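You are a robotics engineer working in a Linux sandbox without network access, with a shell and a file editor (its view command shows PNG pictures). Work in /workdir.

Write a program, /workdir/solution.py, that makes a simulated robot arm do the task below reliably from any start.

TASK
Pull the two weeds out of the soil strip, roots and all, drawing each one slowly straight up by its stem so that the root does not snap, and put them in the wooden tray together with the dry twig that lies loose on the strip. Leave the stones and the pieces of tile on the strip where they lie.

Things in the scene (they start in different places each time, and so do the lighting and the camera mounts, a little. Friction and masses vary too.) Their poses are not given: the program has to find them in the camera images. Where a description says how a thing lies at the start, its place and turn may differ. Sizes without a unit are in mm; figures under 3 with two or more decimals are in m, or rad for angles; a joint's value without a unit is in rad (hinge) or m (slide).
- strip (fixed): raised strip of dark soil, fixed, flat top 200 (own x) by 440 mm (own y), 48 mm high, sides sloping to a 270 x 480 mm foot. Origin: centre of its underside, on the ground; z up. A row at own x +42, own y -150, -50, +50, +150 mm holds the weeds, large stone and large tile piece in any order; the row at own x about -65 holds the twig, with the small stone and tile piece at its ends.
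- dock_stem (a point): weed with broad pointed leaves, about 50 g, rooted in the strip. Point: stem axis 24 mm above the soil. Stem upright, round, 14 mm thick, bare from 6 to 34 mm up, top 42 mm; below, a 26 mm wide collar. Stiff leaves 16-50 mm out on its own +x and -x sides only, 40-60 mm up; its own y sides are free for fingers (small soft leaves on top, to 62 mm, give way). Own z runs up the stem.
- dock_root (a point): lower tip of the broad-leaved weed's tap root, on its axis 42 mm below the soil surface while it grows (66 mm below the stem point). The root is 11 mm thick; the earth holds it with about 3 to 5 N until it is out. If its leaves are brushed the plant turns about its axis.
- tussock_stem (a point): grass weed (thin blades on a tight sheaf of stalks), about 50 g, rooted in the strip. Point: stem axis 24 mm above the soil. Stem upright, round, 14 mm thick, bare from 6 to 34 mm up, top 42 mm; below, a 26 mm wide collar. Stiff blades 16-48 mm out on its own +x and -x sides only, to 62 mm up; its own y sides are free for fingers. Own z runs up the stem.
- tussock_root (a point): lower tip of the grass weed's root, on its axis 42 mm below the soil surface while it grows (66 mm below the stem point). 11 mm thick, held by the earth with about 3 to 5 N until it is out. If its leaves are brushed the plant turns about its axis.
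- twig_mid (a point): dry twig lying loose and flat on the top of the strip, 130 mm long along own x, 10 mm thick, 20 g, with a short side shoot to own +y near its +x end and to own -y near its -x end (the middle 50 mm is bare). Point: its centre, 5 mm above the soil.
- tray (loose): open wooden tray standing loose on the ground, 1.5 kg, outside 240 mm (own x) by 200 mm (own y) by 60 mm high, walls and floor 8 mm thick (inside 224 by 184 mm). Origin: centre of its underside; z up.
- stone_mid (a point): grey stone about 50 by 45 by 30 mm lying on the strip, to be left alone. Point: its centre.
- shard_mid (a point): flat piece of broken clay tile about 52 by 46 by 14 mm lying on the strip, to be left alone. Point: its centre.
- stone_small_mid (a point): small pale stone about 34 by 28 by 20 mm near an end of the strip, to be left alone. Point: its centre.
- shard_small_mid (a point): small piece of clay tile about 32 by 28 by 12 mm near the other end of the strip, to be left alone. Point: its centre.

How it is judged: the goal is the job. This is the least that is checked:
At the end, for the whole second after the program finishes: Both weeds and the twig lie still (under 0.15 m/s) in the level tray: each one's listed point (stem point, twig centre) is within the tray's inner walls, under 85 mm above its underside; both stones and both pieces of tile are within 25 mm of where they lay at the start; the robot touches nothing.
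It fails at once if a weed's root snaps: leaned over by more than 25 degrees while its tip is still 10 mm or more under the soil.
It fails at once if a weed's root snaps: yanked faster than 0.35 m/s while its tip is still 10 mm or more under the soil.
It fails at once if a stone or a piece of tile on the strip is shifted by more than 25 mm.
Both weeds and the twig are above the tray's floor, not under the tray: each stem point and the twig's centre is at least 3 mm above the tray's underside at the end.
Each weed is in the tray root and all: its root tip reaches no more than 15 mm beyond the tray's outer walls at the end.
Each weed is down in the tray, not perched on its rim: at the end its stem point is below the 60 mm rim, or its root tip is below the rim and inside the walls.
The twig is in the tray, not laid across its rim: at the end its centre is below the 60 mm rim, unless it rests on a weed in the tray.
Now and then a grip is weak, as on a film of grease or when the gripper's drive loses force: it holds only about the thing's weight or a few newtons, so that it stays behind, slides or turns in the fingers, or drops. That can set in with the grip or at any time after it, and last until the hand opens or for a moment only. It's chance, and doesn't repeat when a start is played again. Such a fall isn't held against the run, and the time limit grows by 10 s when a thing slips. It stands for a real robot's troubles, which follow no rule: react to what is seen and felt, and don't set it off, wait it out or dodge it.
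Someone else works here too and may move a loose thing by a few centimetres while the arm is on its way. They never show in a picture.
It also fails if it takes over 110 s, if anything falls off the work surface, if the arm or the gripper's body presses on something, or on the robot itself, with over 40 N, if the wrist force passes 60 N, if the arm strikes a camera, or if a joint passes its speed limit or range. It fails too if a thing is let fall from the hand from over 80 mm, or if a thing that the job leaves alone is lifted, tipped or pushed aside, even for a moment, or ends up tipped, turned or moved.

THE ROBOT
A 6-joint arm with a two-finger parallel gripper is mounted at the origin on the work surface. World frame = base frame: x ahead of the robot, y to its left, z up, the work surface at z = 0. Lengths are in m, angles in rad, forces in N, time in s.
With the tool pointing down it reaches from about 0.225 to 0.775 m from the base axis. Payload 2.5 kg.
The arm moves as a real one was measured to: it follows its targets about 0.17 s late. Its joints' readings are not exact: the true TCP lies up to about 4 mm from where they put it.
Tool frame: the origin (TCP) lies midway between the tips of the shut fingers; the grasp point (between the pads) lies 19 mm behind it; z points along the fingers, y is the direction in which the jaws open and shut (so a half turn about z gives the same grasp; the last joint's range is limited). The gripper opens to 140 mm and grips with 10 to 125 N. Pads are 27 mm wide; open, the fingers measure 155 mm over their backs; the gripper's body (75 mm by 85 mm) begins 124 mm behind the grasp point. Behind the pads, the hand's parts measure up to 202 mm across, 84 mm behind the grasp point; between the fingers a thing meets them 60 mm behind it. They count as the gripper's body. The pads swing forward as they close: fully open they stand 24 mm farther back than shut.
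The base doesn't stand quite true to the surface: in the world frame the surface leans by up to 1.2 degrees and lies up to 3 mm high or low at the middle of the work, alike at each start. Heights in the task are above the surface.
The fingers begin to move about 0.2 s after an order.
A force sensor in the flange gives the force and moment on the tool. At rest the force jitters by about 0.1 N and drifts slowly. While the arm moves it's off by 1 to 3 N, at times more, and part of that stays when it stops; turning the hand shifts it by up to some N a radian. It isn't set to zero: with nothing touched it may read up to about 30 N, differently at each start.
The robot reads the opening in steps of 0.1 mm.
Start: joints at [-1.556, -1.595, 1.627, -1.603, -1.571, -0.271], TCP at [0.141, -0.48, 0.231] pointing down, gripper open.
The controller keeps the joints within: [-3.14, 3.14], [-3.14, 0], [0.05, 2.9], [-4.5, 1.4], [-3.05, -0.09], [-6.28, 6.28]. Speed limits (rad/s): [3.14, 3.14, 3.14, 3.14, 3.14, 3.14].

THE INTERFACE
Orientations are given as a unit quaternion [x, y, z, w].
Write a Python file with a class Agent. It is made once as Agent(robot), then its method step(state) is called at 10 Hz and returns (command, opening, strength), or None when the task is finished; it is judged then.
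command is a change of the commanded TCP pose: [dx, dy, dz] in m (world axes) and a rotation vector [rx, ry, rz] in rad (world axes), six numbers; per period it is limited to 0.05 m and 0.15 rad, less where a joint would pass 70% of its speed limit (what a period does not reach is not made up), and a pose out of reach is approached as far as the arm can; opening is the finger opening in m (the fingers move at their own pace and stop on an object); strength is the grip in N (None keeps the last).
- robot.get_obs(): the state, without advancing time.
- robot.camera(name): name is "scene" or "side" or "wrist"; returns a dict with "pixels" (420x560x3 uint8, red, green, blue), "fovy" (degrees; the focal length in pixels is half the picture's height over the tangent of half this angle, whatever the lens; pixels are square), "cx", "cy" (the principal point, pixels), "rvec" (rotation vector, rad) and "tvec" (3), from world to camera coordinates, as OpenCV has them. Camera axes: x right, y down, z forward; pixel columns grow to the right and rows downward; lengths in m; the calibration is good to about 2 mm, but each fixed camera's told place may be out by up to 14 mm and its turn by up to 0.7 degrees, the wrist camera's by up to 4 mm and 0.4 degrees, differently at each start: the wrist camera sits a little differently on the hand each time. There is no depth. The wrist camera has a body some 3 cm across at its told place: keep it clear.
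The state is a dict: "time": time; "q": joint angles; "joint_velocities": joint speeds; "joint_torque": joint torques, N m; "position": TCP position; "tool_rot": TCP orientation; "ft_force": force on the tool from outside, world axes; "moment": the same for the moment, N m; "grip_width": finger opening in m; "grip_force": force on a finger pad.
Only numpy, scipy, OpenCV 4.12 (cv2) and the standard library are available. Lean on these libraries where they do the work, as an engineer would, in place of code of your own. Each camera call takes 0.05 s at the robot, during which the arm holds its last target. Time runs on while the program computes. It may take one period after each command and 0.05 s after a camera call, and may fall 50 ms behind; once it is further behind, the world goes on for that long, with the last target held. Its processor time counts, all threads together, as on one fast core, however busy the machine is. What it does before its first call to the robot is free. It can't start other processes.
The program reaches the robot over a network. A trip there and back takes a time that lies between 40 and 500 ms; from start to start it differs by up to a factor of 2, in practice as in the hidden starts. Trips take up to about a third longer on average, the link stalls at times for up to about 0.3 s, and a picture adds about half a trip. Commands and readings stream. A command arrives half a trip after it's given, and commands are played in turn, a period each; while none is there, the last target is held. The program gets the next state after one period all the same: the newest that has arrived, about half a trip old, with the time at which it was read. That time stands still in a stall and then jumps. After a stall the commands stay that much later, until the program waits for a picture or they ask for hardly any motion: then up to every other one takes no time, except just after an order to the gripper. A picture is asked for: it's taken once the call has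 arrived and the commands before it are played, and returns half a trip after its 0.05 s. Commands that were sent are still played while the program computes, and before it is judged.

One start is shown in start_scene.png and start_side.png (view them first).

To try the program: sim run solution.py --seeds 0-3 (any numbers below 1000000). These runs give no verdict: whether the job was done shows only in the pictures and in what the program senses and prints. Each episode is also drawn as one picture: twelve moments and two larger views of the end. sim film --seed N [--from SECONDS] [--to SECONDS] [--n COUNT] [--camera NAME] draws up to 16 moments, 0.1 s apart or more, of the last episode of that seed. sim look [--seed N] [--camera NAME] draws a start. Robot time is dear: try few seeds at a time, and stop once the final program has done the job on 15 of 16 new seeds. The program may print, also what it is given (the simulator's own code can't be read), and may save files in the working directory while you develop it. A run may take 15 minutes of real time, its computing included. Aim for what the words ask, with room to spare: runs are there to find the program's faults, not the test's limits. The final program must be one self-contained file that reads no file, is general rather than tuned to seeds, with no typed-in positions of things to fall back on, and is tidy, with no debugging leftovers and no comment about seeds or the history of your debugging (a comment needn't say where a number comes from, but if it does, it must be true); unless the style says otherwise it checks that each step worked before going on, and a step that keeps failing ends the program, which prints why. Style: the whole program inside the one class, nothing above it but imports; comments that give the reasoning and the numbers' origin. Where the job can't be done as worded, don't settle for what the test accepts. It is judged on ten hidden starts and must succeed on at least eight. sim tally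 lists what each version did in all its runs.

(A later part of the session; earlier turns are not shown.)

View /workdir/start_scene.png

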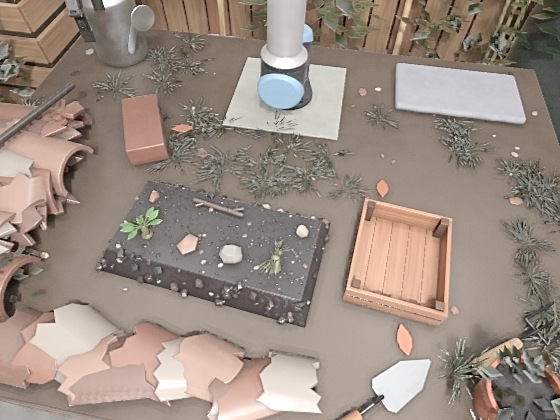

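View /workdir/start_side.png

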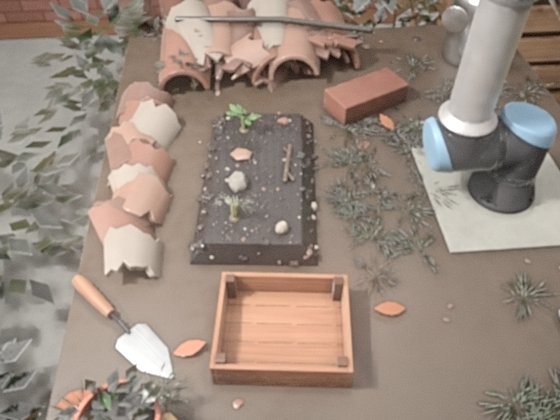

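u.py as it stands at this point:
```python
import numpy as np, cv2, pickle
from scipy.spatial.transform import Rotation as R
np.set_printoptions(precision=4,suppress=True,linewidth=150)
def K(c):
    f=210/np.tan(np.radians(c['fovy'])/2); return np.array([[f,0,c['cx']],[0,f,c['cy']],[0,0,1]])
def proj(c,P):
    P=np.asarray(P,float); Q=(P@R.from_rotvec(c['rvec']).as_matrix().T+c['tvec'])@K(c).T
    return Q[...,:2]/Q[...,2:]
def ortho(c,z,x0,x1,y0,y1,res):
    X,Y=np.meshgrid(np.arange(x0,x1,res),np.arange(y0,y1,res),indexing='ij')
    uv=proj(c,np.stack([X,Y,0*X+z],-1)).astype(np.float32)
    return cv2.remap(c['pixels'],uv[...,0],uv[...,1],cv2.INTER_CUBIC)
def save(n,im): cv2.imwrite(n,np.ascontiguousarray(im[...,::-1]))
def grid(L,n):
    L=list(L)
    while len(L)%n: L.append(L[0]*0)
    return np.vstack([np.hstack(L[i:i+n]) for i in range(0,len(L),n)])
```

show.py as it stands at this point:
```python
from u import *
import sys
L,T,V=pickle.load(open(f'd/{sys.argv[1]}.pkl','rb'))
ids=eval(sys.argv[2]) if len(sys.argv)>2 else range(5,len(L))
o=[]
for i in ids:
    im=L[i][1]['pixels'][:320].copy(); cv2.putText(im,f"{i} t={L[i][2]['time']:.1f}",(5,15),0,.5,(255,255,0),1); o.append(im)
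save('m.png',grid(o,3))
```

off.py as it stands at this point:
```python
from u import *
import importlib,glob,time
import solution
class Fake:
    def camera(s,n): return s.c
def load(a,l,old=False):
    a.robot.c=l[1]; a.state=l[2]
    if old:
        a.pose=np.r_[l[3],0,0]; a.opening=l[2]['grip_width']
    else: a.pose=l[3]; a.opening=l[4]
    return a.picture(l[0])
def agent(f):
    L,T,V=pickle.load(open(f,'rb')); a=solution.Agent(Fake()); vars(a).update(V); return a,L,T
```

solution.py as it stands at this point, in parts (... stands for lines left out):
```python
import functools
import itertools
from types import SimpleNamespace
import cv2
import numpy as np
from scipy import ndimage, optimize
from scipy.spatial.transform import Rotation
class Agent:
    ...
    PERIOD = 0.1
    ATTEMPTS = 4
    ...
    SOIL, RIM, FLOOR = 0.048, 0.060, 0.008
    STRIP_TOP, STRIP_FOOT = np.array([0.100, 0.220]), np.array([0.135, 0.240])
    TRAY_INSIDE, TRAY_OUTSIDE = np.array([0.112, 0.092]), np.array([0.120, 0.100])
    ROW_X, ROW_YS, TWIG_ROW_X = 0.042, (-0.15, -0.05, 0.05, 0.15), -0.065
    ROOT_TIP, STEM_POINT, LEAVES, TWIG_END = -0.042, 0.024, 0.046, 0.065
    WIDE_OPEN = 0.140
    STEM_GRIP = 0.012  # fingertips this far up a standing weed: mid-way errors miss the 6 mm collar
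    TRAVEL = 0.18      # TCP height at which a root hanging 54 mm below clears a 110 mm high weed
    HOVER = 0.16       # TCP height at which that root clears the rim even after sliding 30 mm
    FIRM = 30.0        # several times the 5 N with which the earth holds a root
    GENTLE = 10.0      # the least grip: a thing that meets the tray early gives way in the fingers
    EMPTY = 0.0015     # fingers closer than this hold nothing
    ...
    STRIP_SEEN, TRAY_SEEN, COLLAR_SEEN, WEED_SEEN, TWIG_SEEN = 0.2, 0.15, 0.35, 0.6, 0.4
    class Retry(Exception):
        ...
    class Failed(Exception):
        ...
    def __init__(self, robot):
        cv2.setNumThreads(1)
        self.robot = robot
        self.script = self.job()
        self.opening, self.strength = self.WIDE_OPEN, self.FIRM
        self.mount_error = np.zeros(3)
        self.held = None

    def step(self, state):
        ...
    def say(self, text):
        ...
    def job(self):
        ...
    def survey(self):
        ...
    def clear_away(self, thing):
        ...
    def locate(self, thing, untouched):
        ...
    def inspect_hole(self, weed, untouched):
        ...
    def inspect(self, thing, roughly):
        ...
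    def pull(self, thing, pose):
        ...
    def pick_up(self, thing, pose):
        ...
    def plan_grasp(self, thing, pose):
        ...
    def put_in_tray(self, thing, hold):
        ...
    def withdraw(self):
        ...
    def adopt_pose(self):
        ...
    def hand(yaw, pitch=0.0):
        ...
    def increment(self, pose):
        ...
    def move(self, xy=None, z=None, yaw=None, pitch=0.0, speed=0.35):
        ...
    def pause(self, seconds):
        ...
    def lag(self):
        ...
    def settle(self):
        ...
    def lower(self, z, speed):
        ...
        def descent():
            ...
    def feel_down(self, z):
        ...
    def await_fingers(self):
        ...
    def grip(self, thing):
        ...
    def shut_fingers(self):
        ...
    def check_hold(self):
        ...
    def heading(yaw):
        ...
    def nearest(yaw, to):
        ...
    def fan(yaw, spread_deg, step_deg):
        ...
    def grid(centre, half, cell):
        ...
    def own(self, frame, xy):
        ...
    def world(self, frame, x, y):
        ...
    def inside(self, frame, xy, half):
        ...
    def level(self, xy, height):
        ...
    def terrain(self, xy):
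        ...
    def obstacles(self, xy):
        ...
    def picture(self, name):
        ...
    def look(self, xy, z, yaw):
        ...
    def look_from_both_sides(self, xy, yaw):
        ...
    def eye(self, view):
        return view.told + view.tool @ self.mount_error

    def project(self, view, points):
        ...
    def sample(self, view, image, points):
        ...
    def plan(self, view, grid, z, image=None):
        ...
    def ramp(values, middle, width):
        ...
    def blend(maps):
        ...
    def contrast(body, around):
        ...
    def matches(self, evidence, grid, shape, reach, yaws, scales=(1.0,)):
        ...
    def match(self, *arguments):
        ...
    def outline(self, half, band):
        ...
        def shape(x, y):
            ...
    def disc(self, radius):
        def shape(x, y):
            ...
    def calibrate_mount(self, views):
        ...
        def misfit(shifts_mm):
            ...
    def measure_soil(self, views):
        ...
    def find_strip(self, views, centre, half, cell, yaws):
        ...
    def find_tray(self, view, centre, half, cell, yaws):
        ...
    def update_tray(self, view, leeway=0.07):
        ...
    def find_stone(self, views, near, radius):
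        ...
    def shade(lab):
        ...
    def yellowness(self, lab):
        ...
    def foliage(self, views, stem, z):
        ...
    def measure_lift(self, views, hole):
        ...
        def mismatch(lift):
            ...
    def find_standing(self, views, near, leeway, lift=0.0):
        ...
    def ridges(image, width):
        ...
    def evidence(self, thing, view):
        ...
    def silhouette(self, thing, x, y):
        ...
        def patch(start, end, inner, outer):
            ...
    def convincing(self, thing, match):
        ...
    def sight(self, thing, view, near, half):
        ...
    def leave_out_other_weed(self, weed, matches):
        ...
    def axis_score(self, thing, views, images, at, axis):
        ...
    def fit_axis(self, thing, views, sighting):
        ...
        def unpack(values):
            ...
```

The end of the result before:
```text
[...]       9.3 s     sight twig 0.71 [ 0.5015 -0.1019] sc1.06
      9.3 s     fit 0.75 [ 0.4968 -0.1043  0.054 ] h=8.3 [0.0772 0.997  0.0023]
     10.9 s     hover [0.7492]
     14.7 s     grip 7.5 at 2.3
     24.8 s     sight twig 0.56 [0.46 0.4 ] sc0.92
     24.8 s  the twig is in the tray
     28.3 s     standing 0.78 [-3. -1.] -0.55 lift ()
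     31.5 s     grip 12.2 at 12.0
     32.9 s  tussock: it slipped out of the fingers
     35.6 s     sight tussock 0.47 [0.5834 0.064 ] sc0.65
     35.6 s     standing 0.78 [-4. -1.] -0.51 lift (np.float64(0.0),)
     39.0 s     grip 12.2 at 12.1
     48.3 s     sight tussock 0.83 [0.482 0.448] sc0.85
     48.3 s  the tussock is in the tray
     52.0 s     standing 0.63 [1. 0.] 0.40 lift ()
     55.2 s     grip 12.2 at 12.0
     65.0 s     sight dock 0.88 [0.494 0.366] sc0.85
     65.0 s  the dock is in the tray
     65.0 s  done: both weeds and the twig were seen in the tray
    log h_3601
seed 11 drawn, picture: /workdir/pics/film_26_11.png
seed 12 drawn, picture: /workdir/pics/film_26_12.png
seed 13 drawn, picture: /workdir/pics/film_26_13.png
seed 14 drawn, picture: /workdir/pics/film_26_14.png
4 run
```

```bash
cd /workdir; python3 -c "
from u import *
for f,R_ in (('h_13322',((15.5,17),)),('h_3601',((31.1,33.3),))):
 L,T,V=pickle.load(open(f'd/{f}.pkl','rb'));print(V['mount_error'],V['lean'])
 for a,b in R_:
  print(f,' '.join(f\"{st['time']:.1f}:z{st['position'][2]*1000:.0f},w{st['grip_width']*1000:.1f},F{st['grip_force']:.0f}\" for st,p,op in T if a<st['time']<b))
print(pickle.load(open('d/h_1010.pkl','rb'))[2])
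"; cat > ends.py <<'E'
import cv2,sys,glob,numpy as np
from u import grid
o=[]
for f in sys.argv[1:]:
    im=cv2.imread(f); h=im.shape[0]; a=cv2.resize(im[:225,:300],(400,300)); b=cv2.resize(im[h-450:],(800,300)); x=np.hstack([b[:,:400],b[:,400:]]); cv2.putText(x,f,(5,290),0,.5,(0,255,255),1); o.append(x)
cv2.imwrite('m.png',grid(o,2))
E
python3 show.py h_3601 "[3,5,7,8,9,10]"; cp m.png m2.png; python3 ends.py pics/film_26_1[1-4].png
```

View /workdir/m.png

View /workdir/m2.png

```text
[ 0.0012 -0.0034  0.0049] [ 0.0253 -0.0008 -0.0001]
h_13322 15.6:z49,w32.1,F0 15.7:z49,w7.7,F26 15.8:z50,w7.5,F30 15.9:z50,w7.5,F30 16.0:z49,w9.6,F4 16.1:z49,w9.9,F1 16.2:z50,w9.9,F1 16.3:z52,w9.9,F1 16.4:z57,w5.2,F0 16.5:z65,w0.0,F0 16.6:z77,w0.0,F0 16.7:z89,w0.0,F0 16.8:z100,w0.0,F0 16.9:z110,w7.9,F0
[ 0.0035 -0.0015  0.0042] [ 0.0135  0.0079 -0.0014]
h_3601 31.2:z60,w31.8,F0 31.3:z60,w12.2,F30 31.4:z60,w12.2,F30 31.5:z60,w12.2,F30 31.6:z60,w12.2,F30 31.7:z60,w12.2,F30 31.8:z60,w12.3,F27 31.9:z61,w12.4,F25 32.0:z62,w12.4,F24 32.1:z64,w12.4,F23 32.2:z66,w12.4,F22 32.3:z69,w12.4,F21 32.4:z73,w12.2,F22 32.5:z76,w11.9,F24 32.6:z81,w11.6,F24 32.7:z85,w11.1,F24 32.8:z90,w4.4,F2 32.9:z95,w0.0,F0 33.0:z100,w0.0,F0 33.1:z104,w0.0,F0 33.2:z109,w0.0,F0 33.3:z118,w17.8,F0
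{'mount_error': array([ 0.0006, -0.0001,  0.006 ]), 'strip': namespace(score=0.5546426177024841, xy=array([ 0.528, -0.028]), yaw=np.float64(-0.10471975511965978), scale=1.0), 'tray': namespace(score=0.8275728821754456, xy=array([0.446, 0.402]), yaw=np.float64(0.20943951023931953), scale=1.0), 'camera_on_hand': array([ 0.0694,  0.0143, -0.2251]), 'lean': array([ 0.0103,  0.0078, -0.0005])}
```

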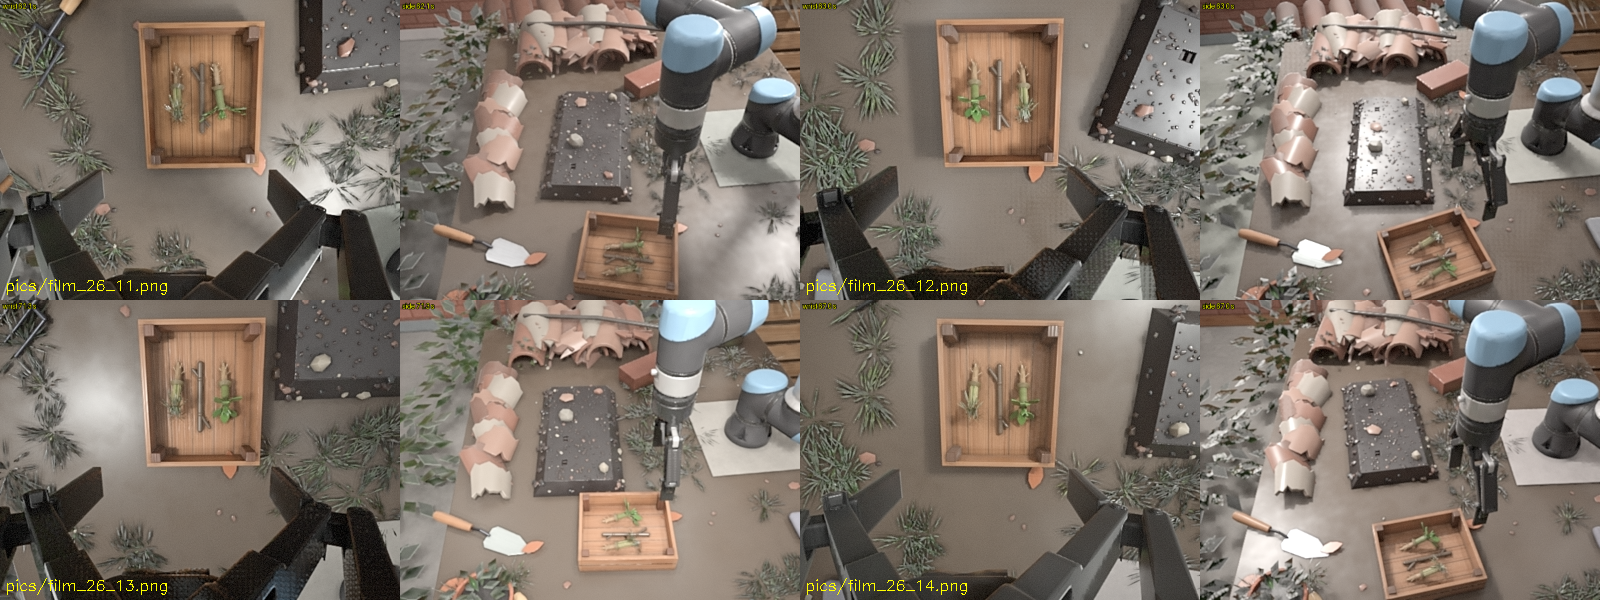

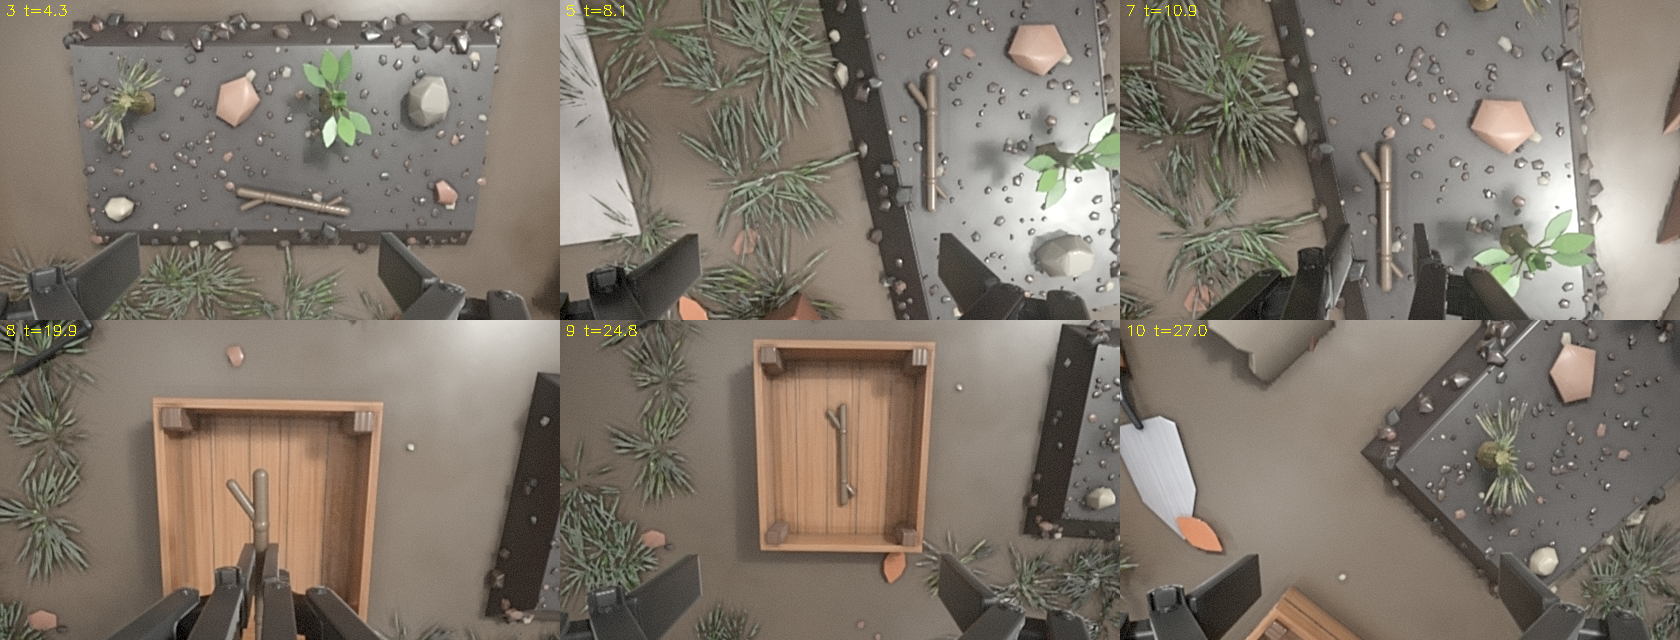

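```bash
cd /workdir; for s in $(seq 100 135); do sim look --seed $s | awk '{print $2}'; done > looks.txt; cat > t10.py <<'E'
from off import *
from types import SimpleNamespace as NS
a,L,T=agent('d/h_3601.pkl'); o=[]
C=[pickle.load(open(f,'rb'))[0][0][1] for f in glob.glob('d/[ceh]_*.pkl')]
c={k:np.mean([x[k] for x in C],0) for k in C[0] if k!='pixels'}
for f in open('looks.txt').read().split():
    c['pixels']=np.ascontiguousarray(cv2.imread(f)[...,::-1]); a.robot.c=c; v=a.picture('scene')
    s=a.find_strip([v],(.5,0),(.35,.65),.008,a.fan(0,90,4)); t=a.find_tray(v,(.5,0),(.35,.65),.006,a.fan(0,90,4))
    im=c['pixels'].copy()
    for fr,h,z in((s,a.STRIP_FOOT,0),(t,a.TRAY_OUTSIDE,.06)):
        cv2.polylines(im,[a.project(v,np.array([np.r_[a.world(fr,x*h[0],y*h[1]),z] for x,y in((1,1),(1,-1),(-1,-1),(-1,1))])).astype(np.int32)],True,(255,255,0),2)
    im=cv2.resize(im[120:360,50:540],None,fx=.6,fy=.6); cv2.putText(im,f'{s.score:.2f} {t.score:.2f}',(3,12),0,.45,(255,0,0),1); o.append(im)
save('m.png',grid(o,6))
for f in sorted(glob.glob('d/[efgh]_*.pkl')):
  a,L,T=agent(f); tw=NS(name='twig'); r=[]
  for i,l in enumerate(L):
    if i==3 or (i>5 and abs(l[3][2]-.26)<.011 and l[2]['time']<50):
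      v=load(a,l); g=a.sight(tw,v,a.eye(v)[:2],.15)
      r.append(f"{i}:{g.score:.2f}{a.plan(v,a.grid(g.xy,.002,.001),g.z).mean((0,1)).round(0)}")
  print(f,*r)
E
python3 t10.py
```

View /workdir/m.png

```text
d/e_1135.pkl 3:0.70[64.  3. 10.] 10:0.74[54.  4. 11.]
d/e_25241.pkl 3:0.78[62.  2.  8.] 8:0.76[56.  2.  8.] 14:0.70[50.  4. 11.]
d/e_44199.pkl 3:0.77[56.  3. 10.]
d/f_27492.pkl 3:0.77[59.  3. 10.] 9:0.67[53.  3. 10.] 14:0.59[50.  5. 12.]
d/f_39085.pkl 3:0.72[57.  3.  8.] 9:0.76[46.  4. 11.]
d/f_44199.pkl 3:0.77[56.  3. 10.] 9:0.29[28.  3.  6.] 10:0.38[79.  8. 13.] 11:0.51[34.  3.  7.] 14:0.29[36.  1.  4.] 15:0.21[45.  1.  6.] 16:0.30[74.  8. 16.]
d/f_54105.pkl 3:0.73[58.  3.  9.] 10:0.77[59.  4. 11.]
d/g_27492.pkl 3:0.77[59.  3. 10.] 8:0.78[53.  3.  9.] 14:0.64[53.  5. 11.]
d/g_39085.pkl 3:0.72[56.  3.  8.] 9:0.74[46.  4. 11.]
d/g_54105.pkl 3:0.73[58.  3.  9.] 10:0.74[60.  4. 11.]
d/h_1010.pkl 3:0.79[59.  3. 10.] 10:0.78[65.  3.  9.] 14:0.78[66.  3.  9.]
d/h_13322.pkl 3:0.79[58.  3. 10.] 13:0.75[63.  3.  9.]
d/h_3601.pkl 3:0.62[67.  3.  9.] 9:0.56[54.  5. 13.] 15:0.56[53.  5. 13.]
d/h_4050.pkl 3:0.76[66.  2.  8.] 9:0.74[47.  4. 10.] 13:0.73[45.  4. 10.]
```

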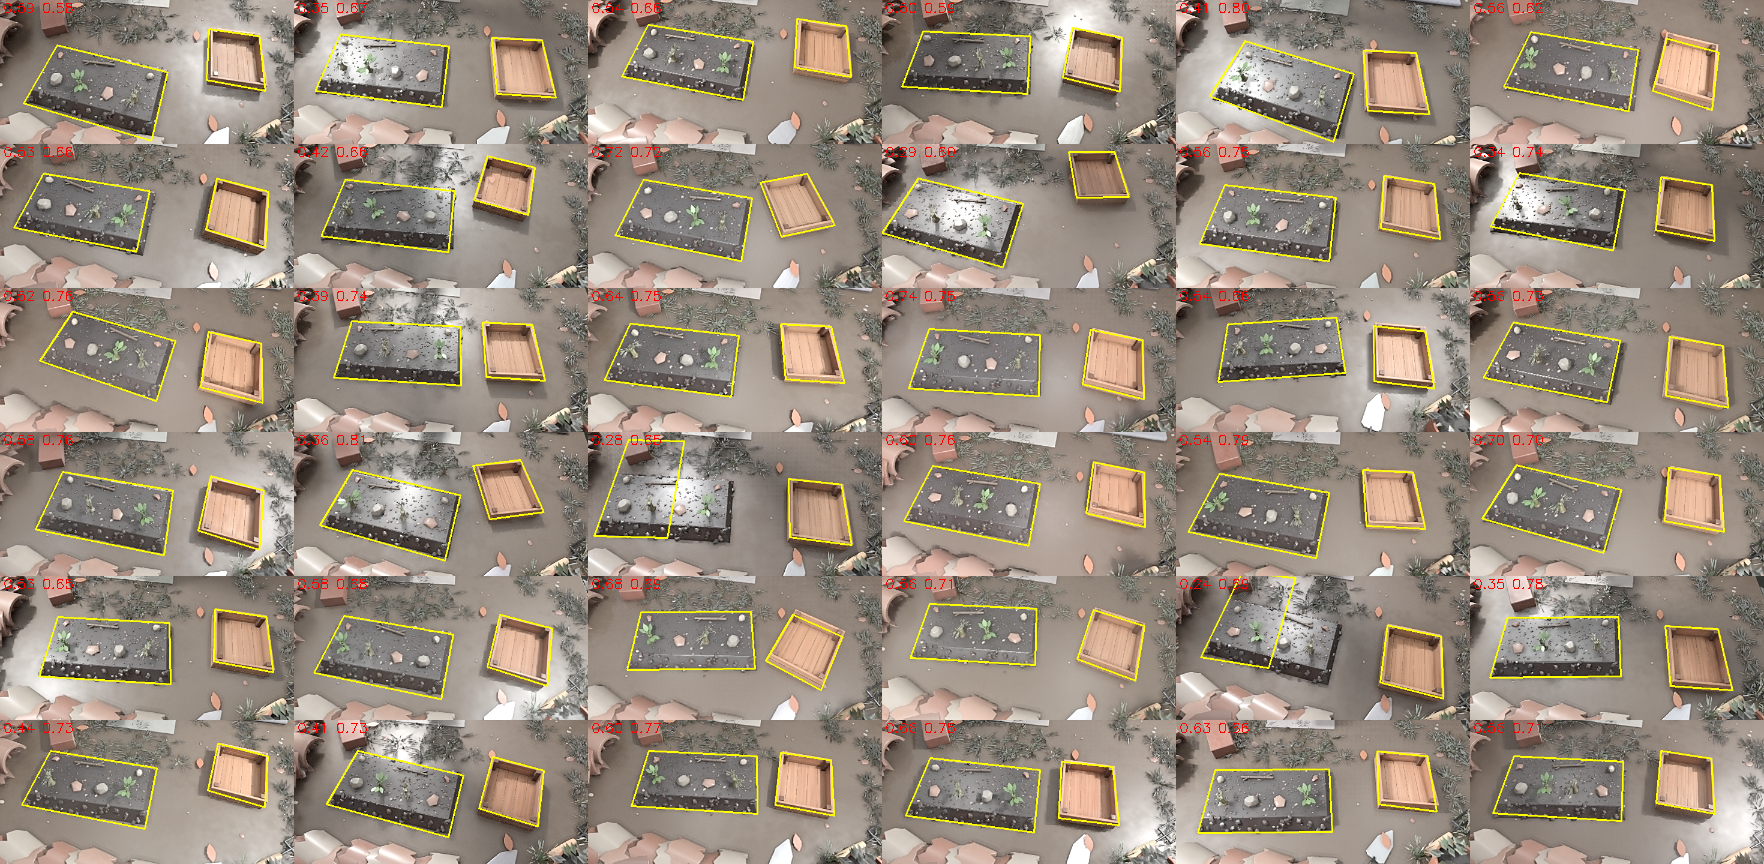

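```bash
cd /workdir; for s in $(seq 100 135); do sim look --seed $s --camera side | awk '{print $2}'; done > looks2.txt; cat > t11.py <<'E'
from off import *
a,L,T=agent('d/h_3601.pkl'); o=[]
def avg(C): return {k:np.mean([x[k] for x in C],0) for k in C[0] if k!='pixels'}
D=[pickle.load(open(f,'rb'))[0] for f in glob.glob('d/a*.pkl')]
cs=[avg([d[i][1] for d in D]) for i in (0,1)]
F=[open(x).read().split() for x in('looks.txt','looks2.txt')]
def views(i):
    r=[]
    for c,f in zip(cs,F):
        c['pixels']=np.ascontiguousarray(cv2.imread(f[i])[...,::-1]); a.robot.c=c; r.append(a.picture('scene'))
    return r
cm=lambda x:cv2.applyColorMap(np.clip(np.nan_to_num(x),0,255).astype(np.uint8),cv2.COLORMAP_TURBO)[...,::-1]
if __name__=='__main__':
  g=a.grid((.5,-.05),(.3,.42),.003)
  for i in (20,28,9,11,1,13,7,15):
    for v in views(i):
        l=a.plan(v,g,0.02); o+=[np.uint8(cv2.cvtColor(np.nan_to_num(l),cv2.COLOR_Lab2RGB)*255),cm(80+15*l[...,2]),cm(128+20*l[...,1])]
  save('m.png',grid(o,6))
E
python3 t11.py
```

View /workdir/m.png

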